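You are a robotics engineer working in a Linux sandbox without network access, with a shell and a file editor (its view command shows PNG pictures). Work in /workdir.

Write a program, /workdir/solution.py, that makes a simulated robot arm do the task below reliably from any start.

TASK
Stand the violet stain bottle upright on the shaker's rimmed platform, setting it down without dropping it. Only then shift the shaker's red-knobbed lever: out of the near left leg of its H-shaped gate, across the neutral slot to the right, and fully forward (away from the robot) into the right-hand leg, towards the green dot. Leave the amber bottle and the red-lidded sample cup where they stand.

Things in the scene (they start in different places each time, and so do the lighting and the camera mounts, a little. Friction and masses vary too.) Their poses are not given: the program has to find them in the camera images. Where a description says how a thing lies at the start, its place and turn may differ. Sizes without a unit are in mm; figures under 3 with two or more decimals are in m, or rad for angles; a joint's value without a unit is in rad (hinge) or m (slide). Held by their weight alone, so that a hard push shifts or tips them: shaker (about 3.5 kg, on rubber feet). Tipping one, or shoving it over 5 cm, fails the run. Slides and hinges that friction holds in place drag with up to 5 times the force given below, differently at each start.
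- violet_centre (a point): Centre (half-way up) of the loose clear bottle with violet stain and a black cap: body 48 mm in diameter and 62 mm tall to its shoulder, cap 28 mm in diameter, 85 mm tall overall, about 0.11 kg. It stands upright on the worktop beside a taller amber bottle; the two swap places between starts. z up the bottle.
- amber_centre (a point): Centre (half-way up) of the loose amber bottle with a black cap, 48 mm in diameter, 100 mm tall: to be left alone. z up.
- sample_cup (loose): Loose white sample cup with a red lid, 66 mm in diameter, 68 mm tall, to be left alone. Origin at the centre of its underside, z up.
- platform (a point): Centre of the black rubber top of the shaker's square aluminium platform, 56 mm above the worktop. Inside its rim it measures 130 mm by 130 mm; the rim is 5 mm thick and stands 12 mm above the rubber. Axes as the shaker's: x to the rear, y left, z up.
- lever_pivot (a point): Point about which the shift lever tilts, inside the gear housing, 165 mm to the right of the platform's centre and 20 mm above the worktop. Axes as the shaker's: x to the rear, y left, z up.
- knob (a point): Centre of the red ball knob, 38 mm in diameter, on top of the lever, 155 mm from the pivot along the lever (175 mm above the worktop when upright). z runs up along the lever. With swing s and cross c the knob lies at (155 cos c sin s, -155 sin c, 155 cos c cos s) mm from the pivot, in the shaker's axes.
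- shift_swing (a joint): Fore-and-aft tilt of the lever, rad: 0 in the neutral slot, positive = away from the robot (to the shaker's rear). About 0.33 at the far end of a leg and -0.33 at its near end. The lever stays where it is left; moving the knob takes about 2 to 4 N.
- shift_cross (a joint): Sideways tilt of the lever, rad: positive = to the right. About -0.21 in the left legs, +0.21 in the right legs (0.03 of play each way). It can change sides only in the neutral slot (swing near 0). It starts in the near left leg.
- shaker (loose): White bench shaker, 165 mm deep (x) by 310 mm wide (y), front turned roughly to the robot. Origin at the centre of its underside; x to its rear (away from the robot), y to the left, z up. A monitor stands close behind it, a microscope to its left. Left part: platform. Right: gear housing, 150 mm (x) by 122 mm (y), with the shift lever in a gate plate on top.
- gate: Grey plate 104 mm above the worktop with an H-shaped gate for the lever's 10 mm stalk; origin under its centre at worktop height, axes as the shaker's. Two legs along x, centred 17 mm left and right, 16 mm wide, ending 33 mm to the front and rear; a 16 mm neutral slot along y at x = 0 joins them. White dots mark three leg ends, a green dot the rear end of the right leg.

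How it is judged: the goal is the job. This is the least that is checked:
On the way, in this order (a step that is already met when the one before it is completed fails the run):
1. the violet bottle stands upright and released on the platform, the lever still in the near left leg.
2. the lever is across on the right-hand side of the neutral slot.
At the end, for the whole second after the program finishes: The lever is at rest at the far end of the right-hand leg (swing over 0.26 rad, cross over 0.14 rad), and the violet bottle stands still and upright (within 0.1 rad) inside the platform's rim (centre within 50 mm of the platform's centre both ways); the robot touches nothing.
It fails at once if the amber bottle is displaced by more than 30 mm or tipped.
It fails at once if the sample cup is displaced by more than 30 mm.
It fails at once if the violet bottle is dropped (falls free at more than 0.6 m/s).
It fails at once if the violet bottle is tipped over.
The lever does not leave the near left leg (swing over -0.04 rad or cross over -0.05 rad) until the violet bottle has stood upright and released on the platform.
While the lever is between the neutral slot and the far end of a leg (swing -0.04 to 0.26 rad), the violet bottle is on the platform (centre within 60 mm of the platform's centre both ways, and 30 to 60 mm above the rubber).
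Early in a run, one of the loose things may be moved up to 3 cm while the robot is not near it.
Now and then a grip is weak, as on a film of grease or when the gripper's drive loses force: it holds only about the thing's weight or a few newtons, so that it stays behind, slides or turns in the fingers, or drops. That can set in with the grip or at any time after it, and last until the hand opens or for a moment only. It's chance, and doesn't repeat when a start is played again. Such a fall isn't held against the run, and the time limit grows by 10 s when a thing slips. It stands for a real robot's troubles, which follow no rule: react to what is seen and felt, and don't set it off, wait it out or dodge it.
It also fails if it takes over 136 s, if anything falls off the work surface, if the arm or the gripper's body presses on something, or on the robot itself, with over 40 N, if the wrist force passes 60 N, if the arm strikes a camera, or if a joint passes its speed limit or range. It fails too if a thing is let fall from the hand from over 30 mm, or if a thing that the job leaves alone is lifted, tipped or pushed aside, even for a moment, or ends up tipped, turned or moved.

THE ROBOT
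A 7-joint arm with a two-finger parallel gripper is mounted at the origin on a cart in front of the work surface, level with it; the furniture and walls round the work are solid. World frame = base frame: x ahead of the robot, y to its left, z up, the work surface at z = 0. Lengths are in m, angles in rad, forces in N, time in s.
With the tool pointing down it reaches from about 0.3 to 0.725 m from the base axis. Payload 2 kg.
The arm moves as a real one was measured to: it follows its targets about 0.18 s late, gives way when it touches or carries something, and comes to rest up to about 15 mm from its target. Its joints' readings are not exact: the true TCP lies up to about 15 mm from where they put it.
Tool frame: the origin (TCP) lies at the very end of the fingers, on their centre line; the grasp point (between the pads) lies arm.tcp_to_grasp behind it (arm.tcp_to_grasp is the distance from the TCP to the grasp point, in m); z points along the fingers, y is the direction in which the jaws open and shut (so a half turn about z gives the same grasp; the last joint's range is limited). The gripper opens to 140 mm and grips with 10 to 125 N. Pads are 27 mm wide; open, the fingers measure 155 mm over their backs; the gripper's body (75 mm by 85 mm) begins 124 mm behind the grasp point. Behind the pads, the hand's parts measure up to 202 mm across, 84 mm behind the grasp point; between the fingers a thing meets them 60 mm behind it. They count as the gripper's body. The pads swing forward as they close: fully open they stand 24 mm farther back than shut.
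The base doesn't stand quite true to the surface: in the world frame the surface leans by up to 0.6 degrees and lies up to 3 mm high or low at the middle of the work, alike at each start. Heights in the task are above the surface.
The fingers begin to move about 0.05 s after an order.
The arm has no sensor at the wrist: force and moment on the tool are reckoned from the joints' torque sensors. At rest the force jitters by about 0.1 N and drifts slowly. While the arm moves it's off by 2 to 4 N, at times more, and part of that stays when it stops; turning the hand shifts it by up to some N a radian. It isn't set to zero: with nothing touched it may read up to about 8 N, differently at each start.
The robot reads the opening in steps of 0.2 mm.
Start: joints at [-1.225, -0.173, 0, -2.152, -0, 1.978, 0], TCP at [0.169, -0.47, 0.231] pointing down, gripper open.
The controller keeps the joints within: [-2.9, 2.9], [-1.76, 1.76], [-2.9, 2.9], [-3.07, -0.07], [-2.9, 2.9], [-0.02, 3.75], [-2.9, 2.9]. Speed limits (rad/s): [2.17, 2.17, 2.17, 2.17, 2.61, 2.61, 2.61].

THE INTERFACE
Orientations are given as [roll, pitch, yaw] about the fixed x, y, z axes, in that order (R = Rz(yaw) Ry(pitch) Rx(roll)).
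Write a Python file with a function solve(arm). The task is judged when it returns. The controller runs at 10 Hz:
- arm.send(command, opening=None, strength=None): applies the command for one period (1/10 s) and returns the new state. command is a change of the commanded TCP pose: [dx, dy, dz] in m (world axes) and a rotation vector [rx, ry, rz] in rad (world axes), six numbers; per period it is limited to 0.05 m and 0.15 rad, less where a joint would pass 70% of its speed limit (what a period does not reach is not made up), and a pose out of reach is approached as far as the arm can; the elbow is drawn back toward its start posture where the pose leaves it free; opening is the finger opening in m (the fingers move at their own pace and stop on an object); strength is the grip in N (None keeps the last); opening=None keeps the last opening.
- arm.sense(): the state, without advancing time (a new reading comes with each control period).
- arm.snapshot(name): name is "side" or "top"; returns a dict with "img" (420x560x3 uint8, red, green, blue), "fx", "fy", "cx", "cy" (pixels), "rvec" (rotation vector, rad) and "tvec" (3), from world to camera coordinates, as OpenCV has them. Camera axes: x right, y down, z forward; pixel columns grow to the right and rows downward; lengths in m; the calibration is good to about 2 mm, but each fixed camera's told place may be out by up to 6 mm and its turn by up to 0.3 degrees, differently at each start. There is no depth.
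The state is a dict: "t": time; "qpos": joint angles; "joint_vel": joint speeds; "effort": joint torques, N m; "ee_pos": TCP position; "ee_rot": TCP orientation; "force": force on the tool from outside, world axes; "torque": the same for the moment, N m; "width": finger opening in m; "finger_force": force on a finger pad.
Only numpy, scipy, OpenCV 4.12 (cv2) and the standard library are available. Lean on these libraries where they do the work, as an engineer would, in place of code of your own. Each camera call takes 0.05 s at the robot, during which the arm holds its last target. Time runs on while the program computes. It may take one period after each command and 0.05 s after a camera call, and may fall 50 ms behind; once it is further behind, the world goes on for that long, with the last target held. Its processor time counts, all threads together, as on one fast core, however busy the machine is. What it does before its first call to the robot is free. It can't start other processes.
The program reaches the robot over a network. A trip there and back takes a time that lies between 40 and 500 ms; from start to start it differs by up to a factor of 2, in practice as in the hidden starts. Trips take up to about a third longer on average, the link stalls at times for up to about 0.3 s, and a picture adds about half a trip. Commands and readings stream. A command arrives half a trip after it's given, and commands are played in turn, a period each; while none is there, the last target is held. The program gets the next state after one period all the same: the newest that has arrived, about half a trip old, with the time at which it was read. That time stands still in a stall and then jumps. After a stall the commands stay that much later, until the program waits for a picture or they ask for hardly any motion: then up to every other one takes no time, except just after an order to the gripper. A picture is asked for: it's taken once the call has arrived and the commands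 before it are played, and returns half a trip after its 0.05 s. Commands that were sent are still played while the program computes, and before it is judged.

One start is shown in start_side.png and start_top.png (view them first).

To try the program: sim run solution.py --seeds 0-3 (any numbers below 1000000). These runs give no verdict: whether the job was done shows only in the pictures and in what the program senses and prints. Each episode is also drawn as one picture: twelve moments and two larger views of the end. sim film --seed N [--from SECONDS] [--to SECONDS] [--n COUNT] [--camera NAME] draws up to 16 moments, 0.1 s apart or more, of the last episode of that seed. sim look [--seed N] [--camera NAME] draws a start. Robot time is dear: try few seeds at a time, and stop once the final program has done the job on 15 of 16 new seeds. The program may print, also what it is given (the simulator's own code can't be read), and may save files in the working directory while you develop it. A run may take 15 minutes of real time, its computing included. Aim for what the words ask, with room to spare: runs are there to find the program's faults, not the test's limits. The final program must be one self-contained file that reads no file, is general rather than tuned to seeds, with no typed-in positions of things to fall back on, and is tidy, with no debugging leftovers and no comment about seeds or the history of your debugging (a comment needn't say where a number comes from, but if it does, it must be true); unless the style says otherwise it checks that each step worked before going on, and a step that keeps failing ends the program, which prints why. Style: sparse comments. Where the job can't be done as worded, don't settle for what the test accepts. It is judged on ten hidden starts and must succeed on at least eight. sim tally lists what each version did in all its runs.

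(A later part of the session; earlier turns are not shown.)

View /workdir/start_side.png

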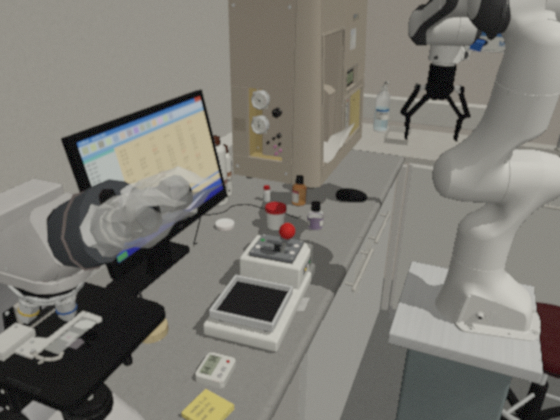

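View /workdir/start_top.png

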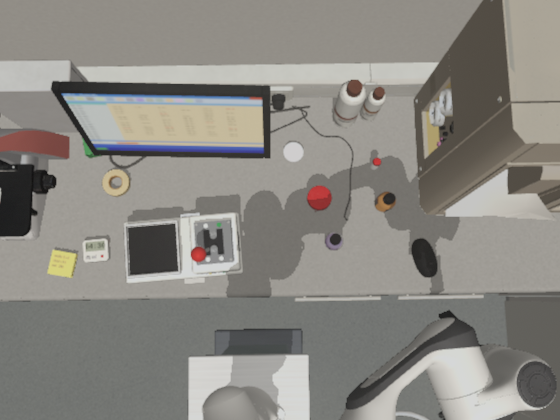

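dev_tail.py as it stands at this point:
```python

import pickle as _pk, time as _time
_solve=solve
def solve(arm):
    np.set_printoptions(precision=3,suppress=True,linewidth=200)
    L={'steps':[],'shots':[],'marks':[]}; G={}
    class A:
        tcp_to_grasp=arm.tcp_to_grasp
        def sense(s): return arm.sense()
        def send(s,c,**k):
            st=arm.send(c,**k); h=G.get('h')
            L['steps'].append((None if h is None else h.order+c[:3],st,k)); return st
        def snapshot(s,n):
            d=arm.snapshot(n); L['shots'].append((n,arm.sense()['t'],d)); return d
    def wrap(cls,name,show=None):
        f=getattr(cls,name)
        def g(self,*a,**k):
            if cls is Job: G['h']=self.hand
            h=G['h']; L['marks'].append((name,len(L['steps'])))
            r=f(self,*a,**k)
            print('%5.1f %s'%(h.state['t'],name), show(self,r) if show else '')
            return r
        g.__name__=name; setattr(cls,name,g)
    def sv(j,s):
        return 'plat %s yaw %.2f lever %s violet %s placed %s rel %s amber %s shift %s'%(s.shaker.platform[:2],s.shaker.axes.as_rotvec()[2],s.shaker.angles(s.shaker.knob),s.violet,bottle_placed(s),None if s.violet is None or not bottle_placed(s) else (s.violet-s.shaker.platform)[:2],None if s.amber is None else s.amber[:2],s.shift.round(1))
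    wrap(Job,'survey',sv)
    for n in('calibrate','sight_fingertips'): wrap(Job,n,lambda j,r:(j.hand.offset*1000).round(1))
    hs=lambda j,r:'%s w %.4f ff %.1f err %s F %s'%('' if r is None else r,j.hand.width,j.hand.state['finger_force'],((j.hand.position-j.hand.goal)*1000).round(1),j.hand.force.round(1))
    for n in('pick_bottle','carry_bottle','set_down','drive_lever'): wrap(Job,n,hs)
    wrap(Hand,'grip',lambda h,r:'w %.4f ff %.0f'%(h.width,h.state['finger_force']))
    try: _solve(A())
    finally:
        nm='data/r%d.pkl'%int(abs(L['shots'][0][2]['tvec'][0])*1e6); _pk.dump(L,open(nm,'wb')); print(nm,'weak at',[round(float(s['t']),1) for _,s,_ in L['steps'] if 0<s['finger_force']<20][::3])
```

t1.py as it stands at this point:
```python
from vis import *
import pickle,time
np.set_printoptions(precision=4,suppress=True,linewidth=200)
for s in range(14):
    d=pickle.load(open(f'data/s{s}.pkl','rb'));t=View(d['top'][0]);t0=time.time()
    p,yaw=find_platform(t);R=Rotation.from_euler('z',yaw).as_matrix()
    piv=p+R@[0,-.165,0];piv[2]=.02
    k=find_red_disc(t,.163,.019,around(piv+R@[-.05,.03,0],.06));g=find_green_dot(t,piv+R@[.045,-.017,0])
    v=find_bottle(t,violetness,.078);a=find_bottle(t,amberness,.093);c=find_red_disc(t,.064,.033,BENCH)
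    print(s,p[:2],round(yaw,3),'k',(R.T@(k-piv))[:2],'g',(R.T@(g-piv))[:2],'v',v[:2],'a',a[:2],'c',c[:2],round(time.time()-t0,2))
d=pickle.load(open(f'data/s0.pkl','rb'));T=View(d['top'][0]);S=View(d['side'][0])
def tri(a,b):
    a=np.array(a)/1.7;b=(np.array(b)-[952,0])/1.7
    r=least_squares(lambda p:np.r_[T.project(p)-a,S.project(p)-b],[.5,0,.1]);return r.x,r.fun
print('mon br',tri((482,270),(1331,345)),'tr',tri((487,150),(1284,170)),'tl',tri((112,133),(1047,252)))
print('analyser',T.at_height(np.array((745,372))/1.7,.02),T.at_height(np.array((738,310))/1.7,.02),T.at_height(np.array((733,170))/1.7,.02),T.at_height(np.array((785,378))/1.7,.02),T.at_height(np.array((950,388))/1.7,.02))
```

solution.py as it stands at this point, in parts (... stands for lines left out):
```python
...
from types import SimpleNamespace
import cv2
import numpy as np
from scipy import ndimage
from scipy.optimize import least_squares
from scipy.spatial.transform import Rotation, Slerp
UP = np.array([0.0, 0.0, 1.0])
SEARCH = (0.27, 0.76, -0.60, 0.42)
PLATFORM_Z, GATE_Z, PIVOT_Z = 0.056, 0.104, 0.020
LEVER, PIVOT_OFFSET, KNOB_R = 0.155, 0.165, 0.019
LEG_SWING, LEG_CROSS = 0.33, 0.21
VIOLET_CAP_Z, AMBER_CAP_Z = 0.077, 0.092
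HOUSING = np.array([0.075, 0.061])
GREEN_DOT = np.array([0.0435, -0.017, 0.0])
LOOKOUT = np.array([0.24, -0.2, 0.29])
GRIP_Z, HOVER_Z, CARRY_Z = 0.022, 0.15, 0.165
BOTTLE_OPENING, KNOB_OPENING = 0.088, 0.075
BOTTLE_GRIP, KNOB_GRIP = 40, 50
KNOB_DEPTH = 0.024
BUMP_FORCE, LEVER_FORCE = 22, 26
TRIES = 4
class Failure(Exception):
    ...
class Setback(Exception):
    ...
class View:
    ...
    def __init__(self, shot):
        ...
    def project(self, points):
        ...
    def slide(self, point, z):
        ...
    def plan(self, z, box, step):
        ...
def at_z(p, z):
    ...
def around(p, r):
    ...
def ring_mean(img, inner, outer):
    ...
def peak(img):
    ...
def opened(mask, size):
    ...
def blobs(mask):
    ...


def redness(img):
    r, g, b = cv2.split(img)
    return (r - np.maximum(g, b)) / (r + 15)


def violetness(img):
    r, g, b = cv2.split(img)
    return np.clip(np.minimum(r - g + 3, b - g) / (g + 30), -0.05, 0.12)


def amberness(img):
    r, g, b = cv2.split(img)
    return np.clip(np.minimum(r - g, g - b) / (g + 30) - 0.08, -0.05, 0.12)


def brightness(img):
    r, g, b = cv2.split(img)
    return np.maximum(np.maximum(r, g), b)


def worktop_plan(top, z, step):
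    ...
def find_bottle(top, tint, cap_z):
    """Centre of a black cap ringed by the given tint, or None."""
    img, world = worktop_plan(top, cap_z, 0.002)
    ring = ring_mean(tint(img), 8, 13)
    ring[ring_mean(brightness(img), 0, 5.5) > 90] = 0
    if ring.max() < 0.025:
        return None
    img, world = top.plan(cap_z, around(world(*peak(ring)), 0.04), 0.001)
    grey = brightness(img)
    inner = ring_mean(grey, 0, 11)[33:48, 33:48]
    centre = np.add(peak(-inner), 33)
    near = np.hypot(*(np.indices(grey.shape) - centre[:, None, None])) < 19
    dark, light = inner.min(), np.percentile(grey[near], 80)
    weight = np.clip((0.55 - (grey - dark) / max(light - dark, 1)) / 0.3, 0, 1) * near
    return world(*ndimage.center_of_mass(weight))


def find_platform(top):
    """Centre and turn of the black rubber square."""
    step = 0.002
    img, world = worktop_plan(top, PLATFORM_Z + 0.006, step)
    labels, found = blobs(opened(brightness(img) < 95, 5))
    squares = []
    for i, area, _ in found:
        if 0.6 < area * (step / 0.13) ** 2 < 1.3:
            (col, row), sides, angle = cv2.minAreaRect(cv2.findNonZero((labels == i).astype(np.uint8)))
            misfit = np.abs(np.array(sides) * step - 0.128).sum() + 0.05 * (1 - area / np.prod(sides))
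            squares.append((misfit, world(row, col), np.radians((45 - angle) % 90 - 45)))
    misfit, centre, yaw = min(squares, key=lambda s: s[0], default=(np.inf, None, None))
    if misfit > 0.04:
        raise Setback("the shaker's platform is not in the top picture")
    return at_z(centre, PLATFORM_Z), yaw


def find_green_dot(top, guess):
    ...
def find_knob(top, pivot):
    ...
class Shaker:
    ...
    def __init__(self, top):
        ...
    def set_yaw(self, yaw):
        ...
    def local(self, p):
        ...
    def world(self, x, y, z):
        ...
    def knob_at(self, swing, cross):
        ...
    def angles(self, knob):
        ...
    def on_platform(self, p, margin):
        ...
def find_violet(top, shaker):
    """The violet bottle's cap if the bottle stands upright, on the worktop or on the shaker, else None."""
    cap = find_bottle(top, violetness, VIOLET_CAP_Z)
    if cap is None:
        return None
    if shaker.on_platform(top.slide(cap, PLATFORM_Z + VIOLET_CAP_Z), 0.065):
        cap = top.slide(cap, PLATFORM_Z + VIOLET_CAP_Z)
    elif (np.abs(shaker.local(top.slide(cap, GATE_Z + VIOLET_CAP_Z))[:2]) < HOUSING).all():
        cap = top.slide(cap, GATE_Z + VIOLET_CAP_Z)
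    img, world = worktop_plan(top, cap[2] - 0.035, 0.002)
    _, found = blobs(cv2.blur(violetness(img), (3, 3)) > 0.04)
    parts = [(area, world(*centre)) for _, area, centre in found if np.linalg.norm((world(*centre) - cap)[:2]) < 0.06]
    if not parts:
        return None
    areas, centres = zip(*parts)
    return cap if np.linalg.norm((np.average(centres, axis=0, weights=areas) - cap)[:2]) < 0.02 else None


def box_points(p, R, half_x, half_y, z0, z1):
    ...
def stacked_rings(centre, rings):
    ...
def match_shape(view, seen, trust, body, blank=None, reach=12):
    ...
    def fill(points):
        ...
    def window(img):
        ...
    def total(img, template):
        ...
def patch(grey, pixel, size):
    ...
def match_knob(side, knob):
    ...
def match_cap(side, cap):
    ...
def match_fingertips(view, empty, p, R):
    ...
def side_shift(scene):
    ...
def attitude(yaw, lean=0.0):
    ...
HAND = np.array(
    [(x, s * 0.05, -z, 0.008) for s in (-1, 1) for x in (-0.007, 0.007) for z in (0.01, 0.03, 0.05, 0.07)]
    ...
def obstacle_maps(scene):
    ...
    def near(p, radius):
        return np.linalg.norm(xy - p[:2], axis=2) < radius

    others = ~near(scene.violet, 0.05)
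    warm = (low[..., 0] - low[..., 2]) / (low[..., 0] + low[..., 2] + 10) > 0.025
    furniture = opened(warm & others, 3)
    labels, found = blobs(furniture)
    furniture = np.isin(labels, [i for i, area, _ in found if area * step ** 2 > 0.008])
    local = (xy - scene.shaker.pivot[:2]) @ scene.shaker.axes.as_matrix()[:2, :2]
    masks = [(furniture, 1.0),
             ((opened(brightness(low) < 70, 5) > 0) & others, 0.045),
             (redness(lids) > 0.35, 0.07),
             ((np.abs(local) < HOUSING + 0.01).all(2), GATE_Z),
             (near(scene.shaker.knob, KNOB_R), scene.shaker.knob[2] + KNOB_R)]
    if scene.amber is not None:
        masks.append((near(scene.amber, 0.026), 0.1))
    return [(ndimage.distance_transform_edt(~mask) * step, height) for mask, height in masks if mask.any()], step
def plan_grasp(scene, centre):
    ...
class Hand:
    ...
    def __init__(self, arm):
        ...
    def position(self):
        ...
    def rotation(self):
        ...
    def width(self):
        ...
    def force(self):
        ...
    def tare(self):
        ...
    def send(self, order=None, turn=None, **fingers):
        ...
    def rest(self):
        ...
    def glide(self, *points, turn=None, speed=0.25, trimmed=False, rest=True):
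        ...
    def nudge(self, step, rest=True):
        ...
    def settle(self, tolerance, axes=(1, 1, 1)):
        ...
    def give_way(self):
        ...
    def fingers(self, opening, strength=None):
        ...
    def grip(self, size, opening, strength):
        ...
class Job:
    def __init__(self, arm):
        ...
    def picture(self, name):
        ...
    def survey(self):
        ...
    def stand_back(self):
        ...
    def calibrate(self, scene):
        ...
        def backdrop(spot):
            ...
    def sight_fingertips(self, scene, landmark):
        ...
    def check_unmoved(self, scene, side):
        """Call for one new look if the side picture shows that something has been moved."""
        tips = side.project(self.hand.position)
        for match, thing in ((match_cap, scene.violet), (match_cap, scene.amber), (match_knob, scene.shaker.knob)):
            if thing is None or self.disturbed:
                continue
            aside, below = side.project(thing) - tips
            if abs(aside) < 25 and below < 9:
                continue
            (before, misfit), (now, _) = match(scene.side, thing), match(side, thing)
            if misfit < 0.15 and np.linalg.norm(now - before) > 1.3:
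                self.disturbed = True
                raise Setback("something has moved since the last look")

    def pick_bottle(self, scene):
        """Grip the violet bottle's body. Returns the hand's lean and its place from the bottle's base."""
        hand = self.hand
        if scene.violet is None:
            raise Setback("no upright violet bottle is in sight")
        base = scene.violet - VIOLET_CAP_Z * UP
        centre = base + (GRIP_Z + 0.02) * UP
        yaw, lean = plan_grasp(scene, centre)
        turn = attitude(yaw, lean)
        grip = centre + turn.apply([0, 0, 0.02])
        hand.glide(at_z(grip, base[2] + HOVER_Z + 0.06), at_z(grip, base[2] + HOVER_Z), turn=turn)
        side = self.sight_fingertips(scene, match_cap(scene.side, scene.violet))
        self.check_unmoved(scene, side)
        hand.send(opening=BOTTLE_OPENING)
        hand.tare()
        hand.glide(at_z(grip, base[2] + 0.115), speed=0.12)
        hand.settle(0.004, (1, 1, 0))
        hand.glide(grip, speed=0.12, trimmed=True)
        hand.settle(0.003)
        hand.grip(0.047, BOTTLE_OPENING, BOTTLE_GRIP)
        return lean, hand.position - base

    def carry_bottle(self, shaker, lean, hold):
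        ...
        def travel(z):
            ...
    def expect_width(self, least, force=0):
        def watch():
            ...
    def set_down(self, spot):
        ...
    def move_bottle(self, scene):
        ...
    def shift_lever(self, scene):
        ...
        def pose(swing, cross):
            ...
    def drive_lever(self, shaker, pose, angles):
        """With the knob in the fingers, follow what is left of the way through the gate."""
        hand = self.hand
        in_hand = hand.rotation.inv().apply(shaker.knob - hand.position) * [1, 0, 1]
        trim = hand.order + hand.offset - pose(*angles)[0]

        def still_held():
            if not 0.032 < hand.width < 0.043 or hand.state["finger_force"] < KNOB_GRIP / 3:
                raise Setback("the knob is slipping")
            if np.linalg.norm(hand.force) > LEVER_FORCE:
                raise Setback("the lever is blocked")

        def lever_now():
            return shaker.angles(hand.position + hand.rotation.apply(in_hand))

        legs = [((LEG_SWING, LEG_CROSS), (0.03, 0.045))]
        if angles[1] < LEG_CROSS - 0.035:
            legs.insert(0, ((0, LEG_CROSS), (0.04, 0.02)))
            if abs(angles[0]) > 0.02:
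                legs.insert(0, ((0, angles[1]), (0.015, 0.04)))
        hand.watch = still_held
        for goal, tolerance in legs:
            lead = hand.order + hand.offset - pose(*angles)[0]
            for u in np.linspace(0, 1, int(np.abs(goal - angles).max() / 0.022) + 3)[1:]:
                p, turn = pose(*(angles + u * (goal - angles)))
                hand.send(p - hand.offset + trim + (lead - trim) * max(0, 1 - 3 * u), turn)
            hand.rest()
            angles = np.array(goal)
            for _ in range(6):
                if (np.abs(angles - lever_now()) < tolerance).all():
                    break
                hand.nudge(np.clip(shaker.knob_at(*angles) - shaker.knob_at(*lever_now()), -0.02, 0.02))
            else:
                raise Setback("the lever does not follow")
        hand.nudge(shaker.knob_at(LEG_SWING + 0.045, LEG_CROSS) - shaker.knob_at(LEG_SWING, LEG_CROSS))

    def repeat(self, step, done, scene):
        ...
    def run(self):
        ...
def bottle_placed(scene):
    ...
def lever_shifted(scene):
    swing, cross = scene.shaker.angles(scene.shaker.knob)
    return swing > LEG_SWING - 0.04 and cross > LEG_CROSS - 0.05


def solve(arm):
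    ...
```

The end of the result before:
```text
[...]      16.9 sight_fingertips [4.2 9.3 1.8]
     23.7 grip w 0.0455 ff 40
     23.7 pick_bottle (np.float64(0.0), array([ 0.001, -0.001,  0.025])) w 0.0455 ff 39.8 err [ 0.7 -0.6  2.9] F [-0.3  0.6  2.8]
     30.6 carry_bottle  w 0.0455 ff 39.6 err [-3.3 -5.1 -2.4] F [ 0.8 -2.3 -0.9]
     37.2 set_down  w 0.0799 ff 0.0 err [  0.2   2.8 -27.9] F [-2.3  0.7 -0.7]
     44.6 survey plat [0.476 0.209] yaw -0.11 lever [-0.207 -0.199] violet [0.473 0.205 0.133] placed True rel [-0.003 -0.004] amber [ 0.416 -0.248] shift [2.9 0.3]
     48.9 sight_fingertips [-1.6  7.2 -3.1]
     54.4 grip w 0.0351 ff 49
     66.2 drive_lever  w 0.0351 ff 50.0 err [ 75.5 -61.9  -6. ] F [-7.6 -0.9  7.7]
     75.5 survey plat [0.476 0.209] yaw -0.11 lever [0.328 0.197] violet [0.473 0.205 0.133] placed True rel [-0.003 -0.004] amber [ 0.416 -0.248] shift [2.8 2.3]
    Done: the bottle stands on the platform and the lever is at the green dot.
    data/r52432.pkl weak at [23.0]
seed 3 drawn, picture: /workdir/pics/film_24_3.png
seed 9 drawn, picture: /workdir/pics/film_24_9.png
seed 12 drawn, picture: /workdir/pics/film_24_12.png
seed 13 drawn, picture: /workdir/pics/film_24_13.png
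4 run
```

```bash
cd /workdir; sed -i 's/cross > LEG_CROSS - 0.05/cross > LEG_CROSS - 0.06/' solution.py
python3 - <<'E'
d=open('dev_tail.py').read()
d=d.replace("    try: _solve","""    _g=Hand.grip
    def grip(h,*a):
        _g(h,*a)
        L.setdefault('grips',[]).append((arm.snapshot('side'),h.position))
    Hand.grip=grip
    try: _solve""")
open('dev_tail2.py','w').write(d)
E
cat solution.py dev_tail2.py > dev.py; sim run dev.py --seeds 20-25 > log.txt; cat log.txt | cut -c1-190
cat > grips.py <<'E'
from solution import *
import pickle,re
ims=[]
for f in re.findall(r'data/r\d+.pkl',open('log.txt').read()):
    for c,p in pickle.load(open(f,'rb'))['grips']:
        u=View(c).project(p+.02*UP);ims.append(cv2.resize(cv2.getRectSubPix(c['img'],(56,56),tuple(map(float,u)))[...,::-1],None,fx=6,fy=6,interpolation=cv2.INTER_CUBIC))
while len(ims)%4: ims.append(ims[0]*0)
cv2.imwrite('m.png',np.vstack([np.hstack(ims[i:i+4]) for i in range(0,len(ims),4)]))
E
python3 grips.py
```

View /workdir/m.png

```text
seed 20: ran (78.84 s)
  peaks (forces smoothed over 0.04 s; joint_speed as a share of its limit): {'wrist_N': 11.09, 'joint_speed': 0.37}
  printed:
      1.2 survey plat [0.554 0.202] yaw 0.02 lever [-0.22 -0.22] violet [ 0.397 -0.342  0.077] placed False rel None amber [ 0.585 -0.388] shift [-3.6  0.3]
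      6.5 calibrate [-3.7  0.6  0.3]
     10.9 survey plat [0.554 0.202] yaw 0.02 lever [-0.22 -0.22] violet [ 0.378 -0.352  0.077] placed False rel None amber [ 0.585 -0.388] shift [-3.6  0.3]
     14.4 sight_fingertips [-2.4  0.9  1.2]
     23.4 grip w 0.0448 ff 40
     23.4 pick_bottle (np.float64(0.0), array([ 0.001, -0.001,  0.025])) w 0.0448 ff 39.5 err [ 1.  -0.7  3.2] F [ 2.9 -0.1  1.1]
     31.9 carry_bottle  w 0.0448 ff 37.2 err [ 8.4  2.2 -4.5] F [ 0.1 -5.1 -2.3]
     38.8 set_down  w 0.0799 ff 0.0 err [  2.   -3.7 -31.4] F [ 0.2  2.6 -0.5]
     45.7 survey plat [0.554 0.204] yaw 0.02 lever [-0.225 -0.212] violet [0.55  0.194 0.133] placed True rel [-0.003 -0.009] amber [ 0.585 -0.388] shift [-3.6  0.7]
     50.0 sight_fingertips [-8.7 -2.1 -3.5]
     54.2 grip w 0.0351 ff 49
     68.2 drive_lever  w 0.0351 ff 50.1 err [ 84.3 -51.1  -2.1] F [-6.6  0.1  6.5]
     77.2 survey plat [0.553 0.204] yaw 0.03 lever [0.325 0.174] violet [0.55  0.194 0.133] placed True rel [-0.003 -0.009] amber [ 0.585 -0.388] shift [-3.7 -0.3]
    Done: the bottle stands on the platform and the lever is at the green dot.
    data/r85142.pkl weak at [20.5, 20.8, 21.1, 53.5]
seed 21: ran (80.77 s, 0.09 s of it while the program computed)
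  peaks (forces smoothed over 0.04 s; joint_speed as a share of its limit): {'wrist_N': 12.24, 'joint_speed': 0.36}
  printed:
      1.6 survey plat [0.554 0.183] yaw -0.18 lever [-0.226 -0.216] violet [ 0.447 -0.26   0.077] placed False rel None amber [ 0.592 -0.381] shift [4.  2.8]
      7.3 calibrate [ 2.4 12.7  1.2]
     12.3 survey plat [0.575 0.182] yaw -0.18 lever [-0.225 -0.217] violet [ 0.447 -0.26   0.077] placed False rel None amber [ 0.592 -0.381] shift [3.8 2.8]
     16.1 sight_fingertips [ 3.1 13.   3.5]
     23.0 grip w 0.0453 ff 41
     23.0 pick_bottle (np.float64(0.0), array([ 0.001, -0.001,  0.025])) w 0.0453 ff 41.3 err [ 0.8 -0.6  3. ] F [0.8 0.2 0.8]
     30.8 carry_bottle  w 0.0457 ff 22.8 err [-2.3  1.  -4.2] F [ 0.5  0.4 -2.1]
     37.9 set_down  w 0.0799 ff 0.0 err [  2.   -3.3 -29.9] F [-1.7 -0.6  0.3]
     45.3 survey plat [0.575 0.182] yaw -0.18 lever [-0.225 -0.217] violet [0.574 0.177 0.133] placed True rel [-0.002 -0.005] amber [ 0.592 -0.381] shift [4.5 3.5]
     50.2 sight_fingertips [-3.4 10.   0.2]
     55.6 grip w 0.0353 ff 49
     69.3 drive_lever  w 0.0353 ff 50.4 err [ 73.6 -67.5  -3.5] F [-5.2  2.9  9.5]
     79.0 survey plat [0.575 0.182] yaw -0.18 lever [0.314 0.168] violet [0.574 0.177 0.133] placed True rel [-0.002 -0.005] amber [ 0.592 -0.381] shift [4.5 3.6]
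    Done: the bottle stands on the platform and the lever is at the green dot.
    data/r92232.pkl weak at [22.3]
seed 22: ran (75.26 s)
  peaks (forces smoothed over 0.04 s; joint_speed as a share of its limit): {'wrist_N': 11.99, 'joint_speed': 0.37}
  printed:
      1.2 survey plat [0.507 0.188] yaw 0.06 lever [-0.285 -0.217] violet [ 0.424 -0.229  0.077] placed False rel None amber [ 0.53  -0.362] shift [-0.2  1.9]
      6.4 calibrate [-3.8  5.4 -0.4]
     10.8 survey plat [0.507 0.188] yaw 0.06 lever [-0.285 -0.216] violet [ 0.414 -0.217  0.077] placed False rel None amber [ 0.53  -0.362] shift [-0.2  1.9]
     14.3 sight_fingertips [-3.7  5.4  2.6]
     21.0 grip w 0.0455 ff 40
     21.0 pick_bottle (np.float64(0.0), array([ 0.001, -0.001,  0.025])) w 0.0455 ff 39.7 err [ 0.8 -0.6  2.8] F [ 1.4 -0.2 -0.3]
     28.1 carry_bottle  w 0.0455 ff 39.6 err [ 5.6  4.8 -3.8] F [ 3.  -1.6 -3.7]
     34.4 set_down  w 0.0799 ff 0.0 err [  0.2   1.8 -27.1] F [ 0.6 -0.8  2. ]
     41.1 survey plat [0.507 0.188] yaw 0.06 lever [-0.285 -0.216] violet [0.504 0.185 0.133] placed True rel [-0.002 -0.003] amber [ 0.53  -0.362] shift [-0.3  2.1]
     45.2 sight_fingertips [-8.   3.6 -3.7]
     50.5 grip w 0.0351 ff 49
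     64.8 drive_lever  w 0.0351 ff 50.5 err [ 97.2 -46.3  -1.5] F [-9.2  2.7  7. ]
     73.6 survey plat [0.507 0.188] yaw 0.06 lever [0.326 0.169] violet [0.504 0.185 0.133] placed True rel [-0.002 -0.003] amber [ 0.53  -0.362] shift [-0.3  2.5]
    Done: the bottle stands on the platform and the lever is at the green dot.
    data/r76354.pkl weak at [49.7]
seed 23: ran (78.62 s)
  peaks (forces smoothed over 0.04 s; joint_speed as a share of its limit): {'wrist_N': 11.25, 'joint_speed': 0.37}
  printed:
      1.6 survey plat [0.537 0.097] yaw -0.17 lever [-0.219 -0.209] violet [ 0.525 -0.388  0.077] placed False rel None amber [ 0.401 -0.235] shift [-1.2  2.1]
      7.3 calibrate [-2.9  4.1 -0.4]
     12.2 survey plat [0.523 0.088] yaw -0.17 lever [-0.219 -0.21 ] violet [ 0.525 -0.388  0.077] placed False rel None amber [ 0.401 -0.235] shift [-1.   2.1]
     16.7 sight_fingertips [-0.5  4.9  2. ]
     22.3 grip w 0.0453 ff 40
     22.3 pick_bottle (np.float64(0.0), array([-0.   ,  0.   ,  0.025])) w 0.0453 ff 39.8 err [-0.1  0.1  2.8] F [-0.8 -0.7  2.1]
     30.7 carry_bottle  w 0.0453 ff 39.6 err [ 4.1 -3.7 -4.2] F [-3.2  5.1 -1.5]
     37.3 set_down  w 0.0799 ff 0.0 err [  0.9  -2.6 -28.2] F [ 1.1 -0.6  0.2]
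     44.1 survey plat [0.523 0.086] yaw -0.17 lever [-0.221 -0.217] violet [0.52  0.08  0.133] placed True rel [-0.002 -0.006] amber [ 0.401 -0.235] shift [-0.9  2.4]
     48.0 sight_fingertips [-4.8  3.3 -3.2]
     53.5 grip w 0.0351 ff 49
     68.5 drive_lever  w 0.0351 ff 50.2 err [ 73.4 -66.3  -4.6] F [-5.4  6.5  8.5]
     76.8 survey plat [0.523 0.086] yaw -0.17 lever [0.32  0.171] violet [0.52  0.08  0.133] placed True rel [-0.002 -0.006] amber [ 0.401 -0.235] shift [-1.2  2.6]
    Done: the bottle stands on the platform and the lever is at the green dot.
    data/r108351.pkl weak at [21.7]
seed 24: ran (80.03 s, 0.07 s of it while the program computed)
  peaks (forces smoothed over 0.04 s; joint_speed as a share of its limit): {'wrist_N': 12.9, 'joint_speed': 0.37}
  printed:
      1.6 survey plat [0.507 0.074] yaw 0.00 lever [-0.251 -0.204] violet [ 0.504 -0.401  0.077] placed False rel None amber None shift [-1.1 -2.1]
      7.4 calibrate [-7.8 16.1 -0.9]
     12.3 survey plat [0.507 0.074] yaw 0.00 lever [-0.251 -0.204] violet [ 0.527 -0.403  0.077] placed False rel None amber None shift [-1.4 -2.2]
     16.9 sight_fingertips [-7.  16.3 -0.1]
     23.9 grip w 0.0453 ff 40
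     23.9 pick_bottle (np.float64(0.21000000000000002), array([-0.   , -0.006,  0.025])) w 0.0453 ff 39.8 err [-0.9 -1.5  2.3] F [0.2 3.2 0.7]
     31.7 carry_bottle  w 0.0453 ff 39.6 err [ 5.   4.3 -5.2] F [ 0.9 -1.5 -1.9]
     38.8 set_down  w 0.0799 ff 0.0 err [  4.7   0.4 -29.7] F [ 1.8 -1.5 -1.4]
     45.5 survey plat [0.507 0.074] yaw 0.00 lever [-0.251 -0.204] violet [0.512 0.065 0.133] placed True rel [ 0.005 -0.009] amber None shift [-1.5 -1.8]
     49.2 sight_fingertips [-11.2  14.9  -2.8]
     54.8 grip w 0.0351 ff 49
     70.0 drive_lever  w 0.0351 ff 50.6 err [ 88.4 -50.7  -3.9] F [-10.6   1.9   4.5]
     78.2 survey plat [0.507 0.074] yaw 0.00 lever [0.317 0.167] violet [0.512 0.065 0.133] placed True rel [ 0.005 -0.009] amber None shift [-1.4 -2.1]
    Done: the bottle stands on the platform and the lever is at the green dot.
    data/r53957.pkl weak at [54.2]
seed 25: ran (80.85 s, 0.1 s of it while the program computed)
  peaks (forces smoothed over 0.04 s; joint_speed as a share of its limit): {'wrist_N': 10.02, 'joint_speed': 0.37}
  printed:
      1.6 survey plat [0.543 0.012] yaw -0.05 lever [-0.285 -0.208] violet [ 0.456 -0.365  0.077] placed False rel None amber [ 0.402 -0.251] shift [-1.   1.4]
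      7.4 calibrate [-7.2  6.1 -1.2]
     12.3 survey plat [0.529 0.032] yaw -0.05 lever [-0.284 -0.206] violet [ 0.456 -0.365  0.077] placed False rel None amber [ 0.402 -0.251] shift [-1.   1.2]
     16.4 sight_fingertips [-4.9  6.8  0.4]
     25.7 grip w 0.0448 ff 40
     25.7 pick_bottle (np.float64(0.0), array([ 0.001, -0.001,  0.025])) w 0.0448 ff 39.9 err [ 0.7 -0.7  3.1] F [-0.3 -1.6  1.4]
     33.1 carry_bottle  w 0.0448 ff 39.7 err [ 3.6 -1.5 -3.6] F [ 0.7 -2.5  1. ]
     39.8 set_down  w 0.0799 ff 0.0 err [  1.4  -1.1 -28.2] F [-1.   0.3  0. ]
     46.4 survey plat [0.528 0.033] yaw -0.05 lever [-0.284 -0.205] violet [0.526 0.025 0.133] placed True rel [-0.002 -0.007] amber [ 0.402 -0.251] shift [-1.3  1.9]
     50.2 sight_fingertips [-9.8  5.  -3.2]
     55.7 grip w 0.0351 ff 49
     70.8 drive_lever  w 0.0351 ff 50.2 err [ 90.7 -55.9  -1.4] F [-7.2  1.1  8.6]
     79.0 survey plat [0.528 0.033] yaw -0.05 lever [0.33  0.164] violet [0.526 0.025 0.133] placed True rel [-0.002 -0.007] amber [ 0.402 -0.251] shift [-1.1  0.7]
    Done: the bottle stands on the platform and the lever is at the green dot.
    data/r99498.pkl weak at [22.6, 23.1, 23.4, 23.7]
seed 20 drawn, picture: /workdir/pics/film_30_20.png
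seed 21 drawn, picture: /workdir/pics/film_30_21.png
seed 22 drawn, picture: /workdir/pics/film_30_22.png
seed 23 drawn, picture: /workdir/pics/film_30_23.png
seed 24 drawn, picture: /workdir/pics/film_30_24.png
seed 25 drawn, picture: /workdir/pics/film_30_25.png
6 run
```

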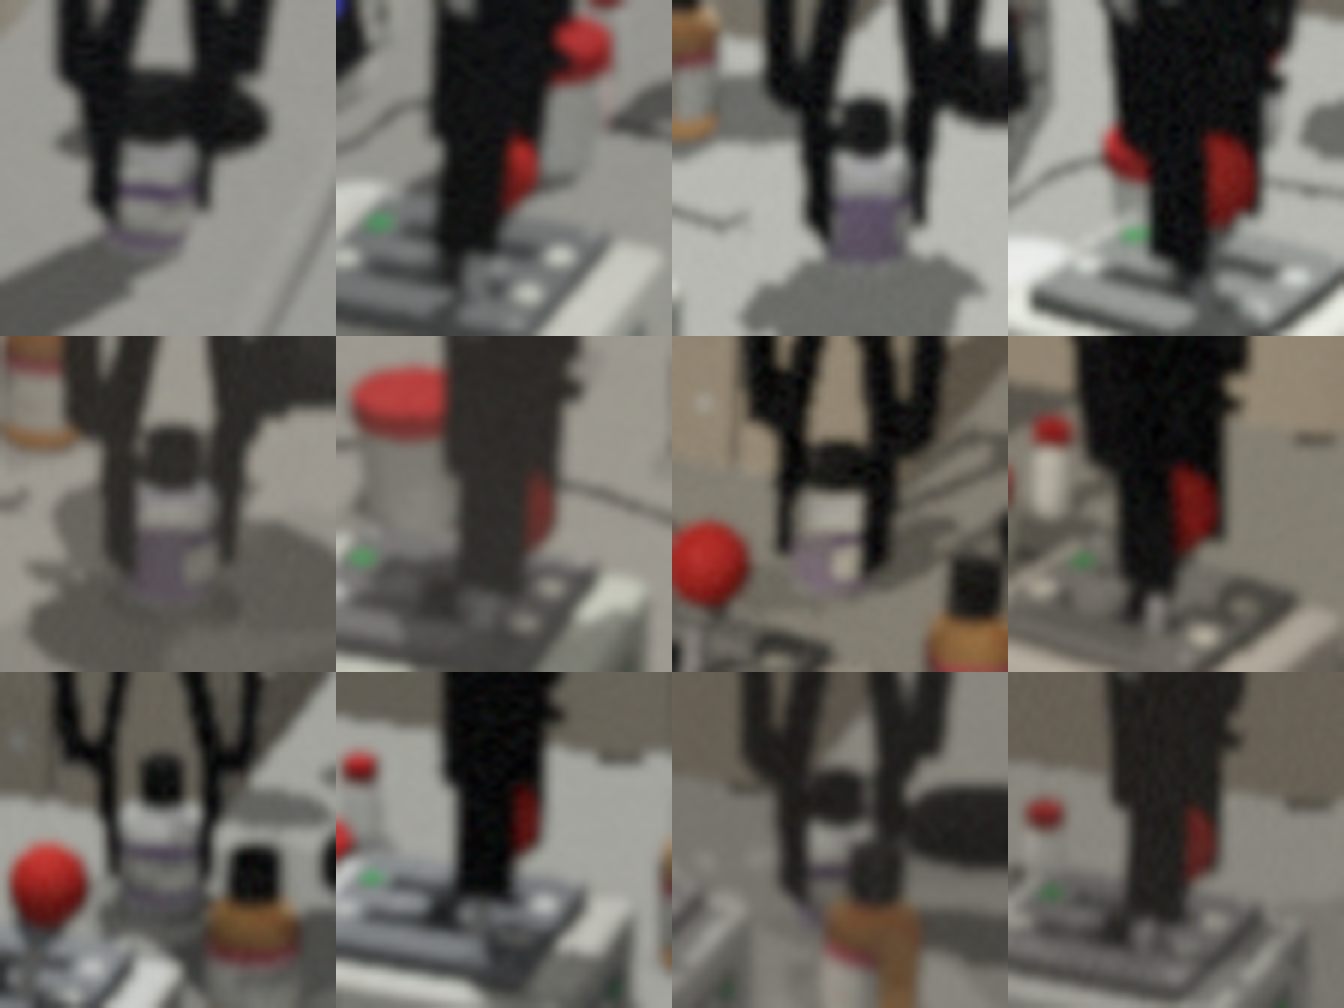

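```bash
cd /workdir; cat > t7.py <<'E'
from solution import *
import pickle,glob
np.set_printoptions(precision=3,suppress=True,linewidth=200)
tops=[(f,View(pickle.load(open(f,'rb'))['top'][0])) for f in sorted(glob.glob('data/s*.pkl'))]
for f in sorted(glob.glob('data/r*.pkl')):
    T=[View(d) for n,t,d in pickle.load(open(f,'rb'))['shots'] if n=='top'];tops+=[(f,T[0]),(f+'end',T[-1])]
for f,top in tops:
    o=[]
    for tint,z in((violetness,.077),(amberness,.092)):
        img,world=worktop_plan(top,z,.002);ring=ring_mean(tint(img),8,13);dark=ring_mean(brightness(img),0,5.5);ring[dark>90]=0
        r,c=peak(ring);b=ring.max();dd=dark[r-4:r+5,c-4:c+5].min();ring[max(r-25,0):r+25,max(c-25,0):c+25]=0
        o.append('%.3f dark %3.0f next %.3f'%(b,dd,ring.max()))
    print(f[5:].ljust(16),*o,sep=' | ')
top=View(pickle.load(open('data/r53957.pkl','rb'))['shots'][0][2])
cv2.imwrite('m.png',cv2.resize(top.img[150:320,250:450,::-1],None,fx=5,fy=5))
E
python3 t7.py
```

View /workdir/m.png

```text
s0.pkl           | 0.051 dark  35 next 0.024 | 0.062 dark  40 next 0.000
s1.pkl           | 0.054 dark  36 next 0.022 | 0.063 dark  37 next 0.000
s10.pkl          | 0.058 dark  41 next 0.018 | 0.047 dark  54 next 0.000
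s11.pkl          | 0.055 dark  37 next 0.028 | 0.050 dark  33 next 0.000
s12.pkl          | 0.058 dark  32 next 0.020 | 0.055 dark  37 next 0.000
s13.pkl          | 0.043 dark  56 next 0.020 | 0.053 dark  57 next 0.000
s2.pkl           | 0.053 dark  36 next 0.022 | 0.064 dark  38 next 0.000
s3.pkl           | 0.050 dark  36 next 0.026 | 0.064 dark  39 next 0.000
s4.pkl           | 0.055 dark  34 next 0.023 | 0.055 dark  36 next 0.000
s5.pkl           | 0.051 dark  35 next 0.024 | 0.046 dark  32 next 0.000
s6.pkl           | 0.055 dark  61 next 0.015 | 0.036 dark  60 next 0.000
s7.pkl           | 0.046 dark  30 next 0.022 | 0.059 dark  34 next 0.000
s8.pkl           | 0.044 dark  35 next 0.025 | 0.046 dark  32 next 0.000
s9.pkl           | 0.056 dark  37 next 0.024 | 0.047 dark  34 next 0.000
r108351.pkl      | 0.034 dark  36 next 0.024 | 0.073 dark  35 next 0.000
r108351.pklend   | 0.062 dark  35 next 0.032 | 0.068 dark  36 next 0.000
r52432.pkl       | 0.043 dark  56 next 0.020 | 0.053 dark  57 next 0.000
r52432.pklend    | 0.046 dark  57 next 0.020 | 0.054 dark  57 next 0.000
r53957.pkl       | 0.056 dark  30 next 0.017 | 0.019 dark  72 next 0.000
r53957.pklend    | 0.056 dark  50 next 0.018 | 0.019 dark  72 next 0.000
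r59691.pkl       | 0.056 dark  37 next 0.024 | 0.047 dark  34 next 0.000
r59691.pklend    | 0.071 dark  34 next 0.026 | 0.047 dark  34 next 0.000
r60401.pkl       | 0.051 dark  35 next 0.024 | 0.062 dark  40 next 0.000
r60401.pklend    | 0.059 dark  39 next 0.024 | 0.062 dark  39 next 0.000
r65053.pkl       | 0.050 dark  36 next 0.026 | 0.064 dark  39 next 0.000
r65053.pklend    | 0.056 dark  39 next 0.026 | 0.063 dark  39 next 0.000
r66427.pkl       | 0.054 dark  36 next 0.022 | 0.063 dark  37 next 0.000
r66427.pklend    | 0.068 dark  37 next 0.024 | 0.063 dark  37 next 0.000
r76354.pkl       | 0.048 dark  37 next 0.024 | 0.047 dark  35 next 0.000
r76354.pklend    | 0.062 dark  33 next 0.023 | 0.047 dark  35 next 0.000
r85142.pkl       | 0.036 dark  72 next 0.020 | 0.025 dark  75 next 0.000
r85142.pklend    | 0.052 dark  40 next 0.024 | 0.025 dark  74 next 0.000
r89981.pkl       | 0.058 dark  32 next 0.020 | 0.055 dark  37 next 0.000
r89981.pklend    | 0.070 dark  35 next 0.019 | 0.056 dark  37 next 0.000
r92232.pkl       | 0.056 dark  43 next 0.023 | 0.054 dark  32 next 0.000
r92232.pklend    | 0.051 dark  59 next 0.022 | 0.054 dark  32 next 0.000
r99498.pkl       | 0.031 dark  61 next 0.016 | 0.051 dark  61 next 0.000
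r99498.pklend    | 0.043 dark  61 next 0.019 | 0.050 dark  63 next 0.000
[ WARN:0@9.353] global loadsave.cpp:1063 imwrite_ Unsupported depth image for selected encoder is fallbacked to CV_8U.
```

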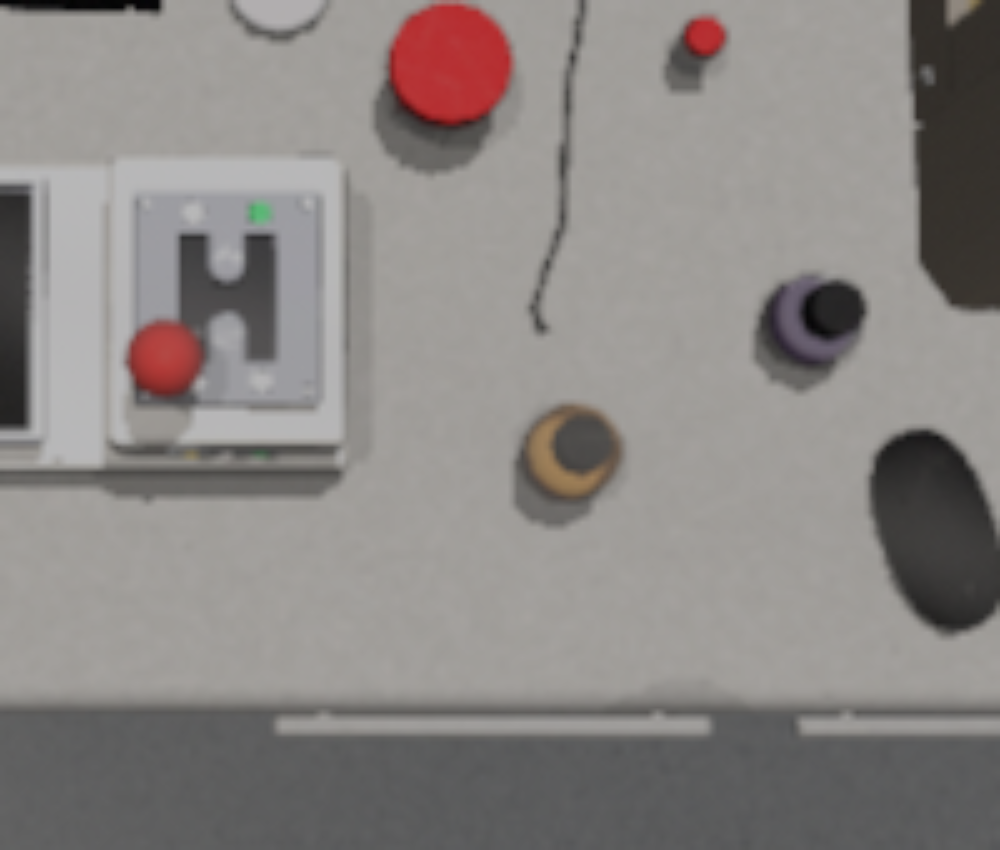

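```bash
cd /workdir; cat > edit.py <<'E'
s=open('solution.py').read()
def rep(a,b):
    global s
    assert s.count(a)==1,a
    s=s.replace(a,b)
def between(a,b,new):
    global s
    i=s.index(a);j=s.index(b,i);s=s[:i]+new+s[j:]
def save(): open('solution.py','w').write(s)
E
python3 - <<'E'
exec(open('edit.py').read())
between("def violetness","def brightness",'''def violetness(img):
    r, g, b = cv2.split(img)
    return np.clip((np.minimum(np.minimum(2 * (r - g), b - g), 40 - np.abs(b - r)) - 3) / 8, 0, 1)


def amberness(img):
    r, g, b = cv2.split(img)
    return np.clip((np.minimum(r - g, g - b) - 10) / 10, 0, 1)


''')
rep("0, 5.5) > 90] = 0\n    if ring.max() < 0.025:","0, 5.5) > 110] = 0\n    if ring.max() < 0.2:")
rep("(3, 3)) > 0.04)","(3, 3)) > 0.5)")
rep('''    labels, found = blobs(opened(brightness(img) < 95, 5))
    squares = []
    for i, area, _ in found:
        if 0.6 < area * (step / 0.13) ** 2 < 1.3:
            (col, row), sides, angle = cv2.minAreaRect(cv2.findNonZero((labels == i).astype(np.uint8)))
            misfit = np.abs(np.array(sides) * step - 0.128).sum() + 0.05 * (1 - area / np.prod(sides))
            squares.append((misfit, world(row, col), np.radians((45 - angle) % 90 - 45)))
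    misfit, centre, yaw = min(squares, key=lambda s: s[0], default=(np.inf, None, None))
    if misfit > 0.04:
        raise Setback("the shaker's platform is not in the top picture")
    return at_z(centre, PLATFORM_Z), yaw
''','''    squares = []
    for level in (70, 80, 90, 100, 110, 120):
        labels, found = blobs(opened(brightness(img) < level, 5))
        for i in [i for i, area, _ in found if 0.6 < area * (step / 0.13) ** 2 < 1.3]:
            (col, row), sides, angle = cv2.minAreaRect(cv2.findNonZero((labels == i).astype(np.uint8)))
            if np.abs(np.array(sides) * step - 0.127).max() < 0.008:
                squares.append([row, col, np.radians((45 - angle) % 90 - 45)])
    if not squares:
        raise Setback("the shaker's platform is not in the top picture")
    row, col, yaw = np.median(squares, axis=0)
    return at_z(world(row, col), PLATFORM_Z), yaw
''')
rep('''        base = scene.violet - VIOLET''','''        if scene.amber is None:
            raise Setback("the amber bottle is not in sight")
        base = scene.violet - VIOLET''')
rep('''             (near(scene.shaker.knob, KNOB_R), scene.shaker.knob[2] + KNOB_R)]
    if scene.amber is not None:
        masks.append((near(scene.amber, 0.026), 0.1))
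''','''             (near(scene.shaker.knob, KNOB_R), scene.shaker.knob[2] + KNOB_R),
             (near(scene.amber, 0.026), 0.1)]
''')
rep("if thing is None or self.disturbed:\n                continue\n            aside, below = side.project(thing) - tips\n            if abs(aside) < 25 and below < 9:","aside, below = side.project(thing) - tips\n            if self.disturbed or (abs(aside) < 25 and below < 9):")
rep("(0.03, 0.045))]","(0.03, 0.025))]")
rep("((0, LEG_CROSS), (0.04, 0.02))","((0, LEG_CROSS), (0.04, 0.015))")
save()
E
sed -i 's/dark>90/dark>110/; s/^    print(f\[5:\].*/    sh=Shaker(top);print(f[5:].ljust(16),*o,find_violet(top,sh),sh.platform[:2],sh.angles(sh.knob),sep=" | ")/' t7.py; python3 t7.py
```

```text
s0.pkl           | 0.494 dark  35 next 0.150 | 0.612 dark  40 next 0.239 | [ 0.567 -0.378  0.077] | [0.508 0.089] | [-0.291 -0.201]
s1.pkl           | 0.511 dark  36 next 0.139 | 0.649 dark  37 next 0.219 | [ 0.507 -0.332  0.077] | [0.478 0.104] | [-0.272 -0.211]
s10.pkl          | 0.518 dark  41 next 0.140 | 0.559 dark  54 next 0.221 | [ 0.575 -0.366  0.077] | [0.472 0.048] | [-0.191 -0.217]
s11.pkl          | 0.525 dark  37 next 0.139 | 0.569 dark  33 next 0.405 | [ 0.484 -0.204  0.077] | [0.5   0.193] | [-0.282 -0.21 ]
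s12.pkl          | 0.509 dark  32 next 0.125 | 0.581 dark  37 next 0.216 | [ 0.53  -0.412  0.077] | [0.504 0.169] | [-0.182 -0.2  ]
s13.pkl          | 0.494 dark  56 next 0.123 | 0.590 dark  57 next 0.229 | [ 0.467 -0.305  0.077] | [0.461 0.23 ] | [-0.206 -0.199]
s2.pkl           | 0.514 dark  36 next 0.130 | 0.615 dark  38 next 0.266 | [ 0.511 -0.341  0.077] | [0.517 0.218] | [-0.239 -0.189]
s3.pkl           | 0.471 dark  36 next 0.149 | 0.645 dark  39 next 0.247 | [ 0.58  -0.411  0.077] | [0.557 0.122] | [-0.176 -0.211]
s4.pkl           | 0.491 dark  34 next 0.157 | 0.564 dark  36 next 0.062 | [ 0.49  -0.361  0.077] | [0.472 0.085] | [-0.178 -0.205]
s5.pkl           | 0.475 dark  35 next 0.139 | 0.525 dark  32 next 0.012 | [ 0.372 -0.249  0.077] | [0.509 0.089] | [-0.273 -0.203]
s6.pkl           | 0.576 dark  61 next 0.114 | 0.467 dark  60 next 0.205 | [ 0.415 -0.246  0.077] | [0.507 0.217] | [-0.296 -0.227]
s7.pkl           | 0.434 dark  30 next 0.162 | 0.601 dark  34 next 0.224 | [ 0.577 -0.361  0.077] | [0.547 0.211] | [-0.294 -0.206]
s8.pkl           | 0.350 dark  35 next 0.153 | 0.532 dark  32 next 0.004 | [ 0.399 -0.302  0.077] | [0.469 0.211] | [-0.287 -0.213]
s9.pkl           | 0.539 dark  37 next 0.125 | 0.537 dark  34 next 0.182 | [ 0.44  -0.15   0.077] | [0.507 0.145] | [-0.203 -0.194]
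r108351.pkl      | 0.338 dark  36 next 0.080 | 0.681 dark  35 next 0.228 | [ 0.525 -0.388  0.077] | [0.537 0.097] | [-0.218 -0.209]
r108351.pklend   | 0.523 dark  35 next 0.086 | 0.658 dark  36 next 0.491 | [0.52  0.08  0.133] | [0.523 0.086] | [0.316 0.171]
r52432.pkl       | 0.494 dark  56 next 0.123 | 0.590 dark  57 next 0.229 | [ 0.467 -0.305  0.077] | [0.461 0.23 ] | [-0.206 -0.199]
r52432.pklend    | 0.522 dark  57 next 0.123 | 0.593 dark  57 next 0.231 | [0.473 0.205 0.133] | [0.476 0.209] | [0.32 0.2 ]
r53957.pkl       | 0.478 dark  30 next 0.146 | 0.434 dark  72 next 0.141 | [ 0.504 -0.401  0.077] | [0.506 0.074] | [-0.248 -0.201]
r53957.pklend    | 0.514 dark  50 next 0.146 | 0.434 dark  72 next 0.147 | [0.512 0.065 0.133] | [0.506 0.075] | [0.322 0.174]
r59691.pkl       | 0.539 dark  37 next 0.125 | 0.537 dark  34 next 0.182 | [ 0.44  -0.15   0.077] | [0.507 0.145] | [-0.203 -0.194]
r59691.pklend    | 0.593 dark  34 next 0.124 | 0.536 dark  34 next 0.191 | [0.503 0.142 0.133] | [0.507 0.145] | [0.314 0.188]
r60401.pkl       | 0.494 dark  35 next 0.150 | 0.612 dark  40 next 0.239 | [ 0.567 -0.378  0.077] | [0.508 0.089] | [-0.291 -0.201]
r60401.pklend    | 0.593 dark  39 next 0.150 | 0.613 dark  39 next 0.240 | [0.506 0.083 0.133] | [0.508 0.089] | [0.3   0.177]
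r65053.pkl       | 0.471 dark  36 next 0.149 | 0.645 dark  39 next 0.247 | [ 0.58  -0.411  0.077] | [0.557 0.122] | [-0.176 -0.211]
r65053.pklend    | 0.539 dark  39 next 0.149 | 0.643 dark  39 next 0.255 | [0.55  0.118 0.133] | [0.557 0.122] | [0.332 0.169]
r66427.pkl       | 0.511 dark  36 next 0.139 | 0.649 dark  37 next 0.219 | [ 0.507 -0.332  0.077] | [0.478 0.104] | [-0.272 -0.211]
r66427.pklend    | 0.622 dark  37 next 0.138 | 0.649 dark  37 next 0.229 | [0.474 0.101 0.133] | [0.478 0.104] | [0.308 0.197]
r76354.pkl       | 0.466 dark  37 next 0.151 | 0.534 dark  35 next 0.025 | [ 0.424 -0.229  0.077] | [0.506 0.188] | [-0.284 -0.216]
r76354.pklend    | 0.514 dark  33 next 0.150 | 0.532 dark  35 next 0.025 | [0.504 0.185 0.133] | [0.506 0.188] | [0.328 0.168]
r85142.pkl       | 0.427 dark  72 next 0.151 | 0.483 dark  75 next 0.197 | [ 0.397 -0.342  0.077] | [0.554 0.202] | [-0.22 -0.22]
r85142.pklend    | 0.565 dark  40 next 0.152 | 0.482 dark  74 next 0.214 | [0.551 0.195 0.133] | [0.553 0.203] | [0.331 0.169]
r89981.pkl       | 0.509 dark  32 next 0.125 | 0.581 dark  37 next 0.216 | [ 0.53  -0.412  0.077] | [0.504 0.169] | [-0.182 -0.2  ]
r89981.pklend    | 0.589 dark  35 next 0.126 | 0.582 dark  37 next 0.217 | [0.502 0.162 0.133] | [0.504 0.169] | [0.306 0.18 ]
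r92232.pkl       | 0.544 dark  43 next 0.140 | 0.544 dark  32 next 0.217 | [ 0.447 -0.26   0.077] | [0.554 0.183] | [-0.224 -0.215]
r92232.pklend    | 0.525 dark  59 next 0.138 | 0.544 dark  32 next 0.219 | [0.574 0.177 0.133] | [0.575 0.182] | [0.317 0.172]
r99498.pkl       | 0.382 dark  61 next 0.137 | 0.579 dark  61 next 0.267 | [ 0.456 -0.365  0.077] | [0.543 0.012] | [-0.285 -0.208]
r99498.pklend    | 0.475 dark  61 next 0.141 | 0.571 dark  63 next 0.276 | [0.526 0.025 0.133] | [0.528 0.032] | [0.338 0.162]
[ WARN:0@15.655] global loadsave.cpp:1063 imwrite_ Unsupported depth image for selected encoder is fallbacked to CV_8U.
```

```bash
cd /workdir; python3 - <<'E'
exec(open('edit.py').read())
rep("np.clip((np.minimum(r - g, g - b) - 10) / 10, 0, 1)","np.clip((np.minimum(np.minimum(r - g, g - b), 2 * (r - g) - (g - b)) - 10) / 10, 0, 1)")
save()
E
mkdir -p looks; for s in $(seq 100 159); do sim look --seed $s --camera top >/dev/null; mv pics/look_$s*.png looks/$s.png; done
cat > t8.py <<'E'
from solution import *
import pickle,glob
np.set_printoptions(precision=3,suppress=True,linewidth=200)
d=pickle.load(open('data/s0.pkl','rb'));c=dict(d['top'][0])
for f in sorted(glob.glob('looks/*')):
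    c['img']=cv2.imread(f)[...,::-1];top=View(c);o=[]
    for tint,z in((violetness,.077),(amberness,.092)):
        img,world=worktop_plan(top,z,.002);ring=ring_mean(tint(img),8,13);dark=ring_mean(brightness(img),0,5.5);ring[dark>110]=0
        r,k=peak(ring);b=ring.max();dd=dark[r-4:r+5,k-4:k+5].min();ring[max(r-25,0):r+25,max(k-25,0):k+25]=0
        o.append('%.2f %3.0f %.2f'%(b,dd,ring.max()))
    try:
        sh=Shaker(top);sc=SimpleNamespace(top=top,shaker=sh,violet=find_violet(top,sh),amber=find_bottle(top,amberness,.092))
        y,l=plan_grasp(sc,at_z(sc.violet,.042))
        print(f[6:9],*o,sc.violet[:2],'%.3f'%np.linalg.norm((sc.violet-sc.amber)[:2]),sh.platform[:2],sh.angles(sh.knob),find_green_dot(top,sh.world(.0435,-.017,.104)) is not None,round(np.degrees(y)),round(l,2),sep=' | ')
    except Exception as e: print(f,o,repr(e))
E
python3 t8.py
```

```text
mv: cannot stat 'pics/look_100*.png': No such file or directory
mv: cannot stat 'pics/look_101*.png': No such file or directory
mv: cannot stat 'pics/look_102*.png': No such file or directory
mv: cannot stat 'pics/look_103*.png': No such file or directory
mv: cannot stat 'pics/look_104*.png': No such file or directory
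mv: cannot stat 'pics/look_105*.png': No such file or directory
mv: cannot stat 'pics/look_106*.png': No such file or directory
mv: cannot stat 'pics/look_107*.png': No such file or directory
mv: cannot stat 'pics/look_108*.png': No such file or directory
mv: cannot stat 'pics/look_109*.png': No such file or directory
mv: cannot stat 'pics/look_110*.png': No such file or directory
mv: cannot stat 'pics/look_111*.png': No such file or directory
mv: cannot stat 'pics/look_112*.png': No such file or directory
mv: cannot stat 'pics/look_113*.png': No such file or directory
mv: cannot stat 'pics/look_114*.png': No such file or directory
mv: cannot stat 'pics/look_115*.png': No such file or directory
mv: cannot stat 'pics/look_116*.png': No such file or directory
mv: cannot stat 'pics/look_117*.png': No such file or directory
mv: cannot stat 'pics/look_118*.png': No such file or directory
mv: cannot stat 'pics/look_119*.png': No such file or directory
mv: cannot stat 'pics/look_120*.png': No such file or directory
mv: cannot stat 'pics/look_121*.png': No such file or directory
mv: cannot stat 'pics/look_122*.png': No such file or directory
mv: cannot stat 'pics/look_123*.png': No such file or directory
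mv: cannot stat 'pics/look_124*.png': No such file or directory
mv: cannot stat 'pics/look_125*.png': No such file or directory
mv: cannot stat 'pics/look_126*.png': No such file or directory
mv: cannot stat 'pics/look_127*.png': No such file or directory
mv: cannot stat 'pics/look_128*.png': No such file or directory
mv: cannot stat 'pics/look_129*.png': No such file or directory
mv: cannot stat 'pics/look_130*.png': No such file or directory
mv: cannot stat 'pics/look_131*.png': No such file or directory
mv: cannot stat 'pics/look_132*.png': No such file or directory
mv: cannot stat 'pics/look_133*.png': No such file or directory
mv: cannot stat 'pics/look_134*.png': No such file or directory
mv: cannot stat 'pics/look_135*.png': No such file or directory
mv: cannot stat 'pics/look_136*.png': No such file or directory
mv: cannot stat 'pics/look_137*.png': No such file or directory
mv: cannot stat 'pics/look_138*.png': No such file or directory
mv: cannot stat 'pics/look_139*.png': No such file or directory
mv: cannot stat 'pics/look_140*.png': No such file or directory
mv: cannot stat 'pics/look_141*.png': No such file or directory
mv: cannot stat 'pics/look_142*.png': No such file or directory
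mv: cannot stat 'pics/look_143*.png': No such file or directory
mv: cannot stat 'pics/look_144*.png': No such file or directory
mv: cannot stat 'pics/look_145*.png': No such file or directory
mv: cannot stat 'pics/look_146*.png': No such file or directory
mv: cannot stat 'pics/look_147*.png': No such file or directory
mv: cannot stat 'pics/look_148*.png': No such file or directory
mv: cannot stat 'pics/look_149*.png': No such file or directory
mv: cannot stat 'pics/look_150*.png': No such file or directory
mv: cannot stat 'pics/look_151*.png': No such file or directory
mv: cannot stat 'pics/look_152*.png': No such file or directory
mv: cannot stat 'pics/look_153*.png': No such file or directory
mv: cannot stat 'pics/look_154*.png': No such file or directory
mv: cannot stat 'pics/look_155*.png': No such file or directory
mv: cannot stat 'pics/look_156*.png': No such file or directory
mv: cannot stat 'pics/look_157*.png': No such file or directory
mv: cannot stat 'pics/look_158*.png': No such file or directory
mv: cannot stat 'pics/look_159*.png': No such file or directory
```

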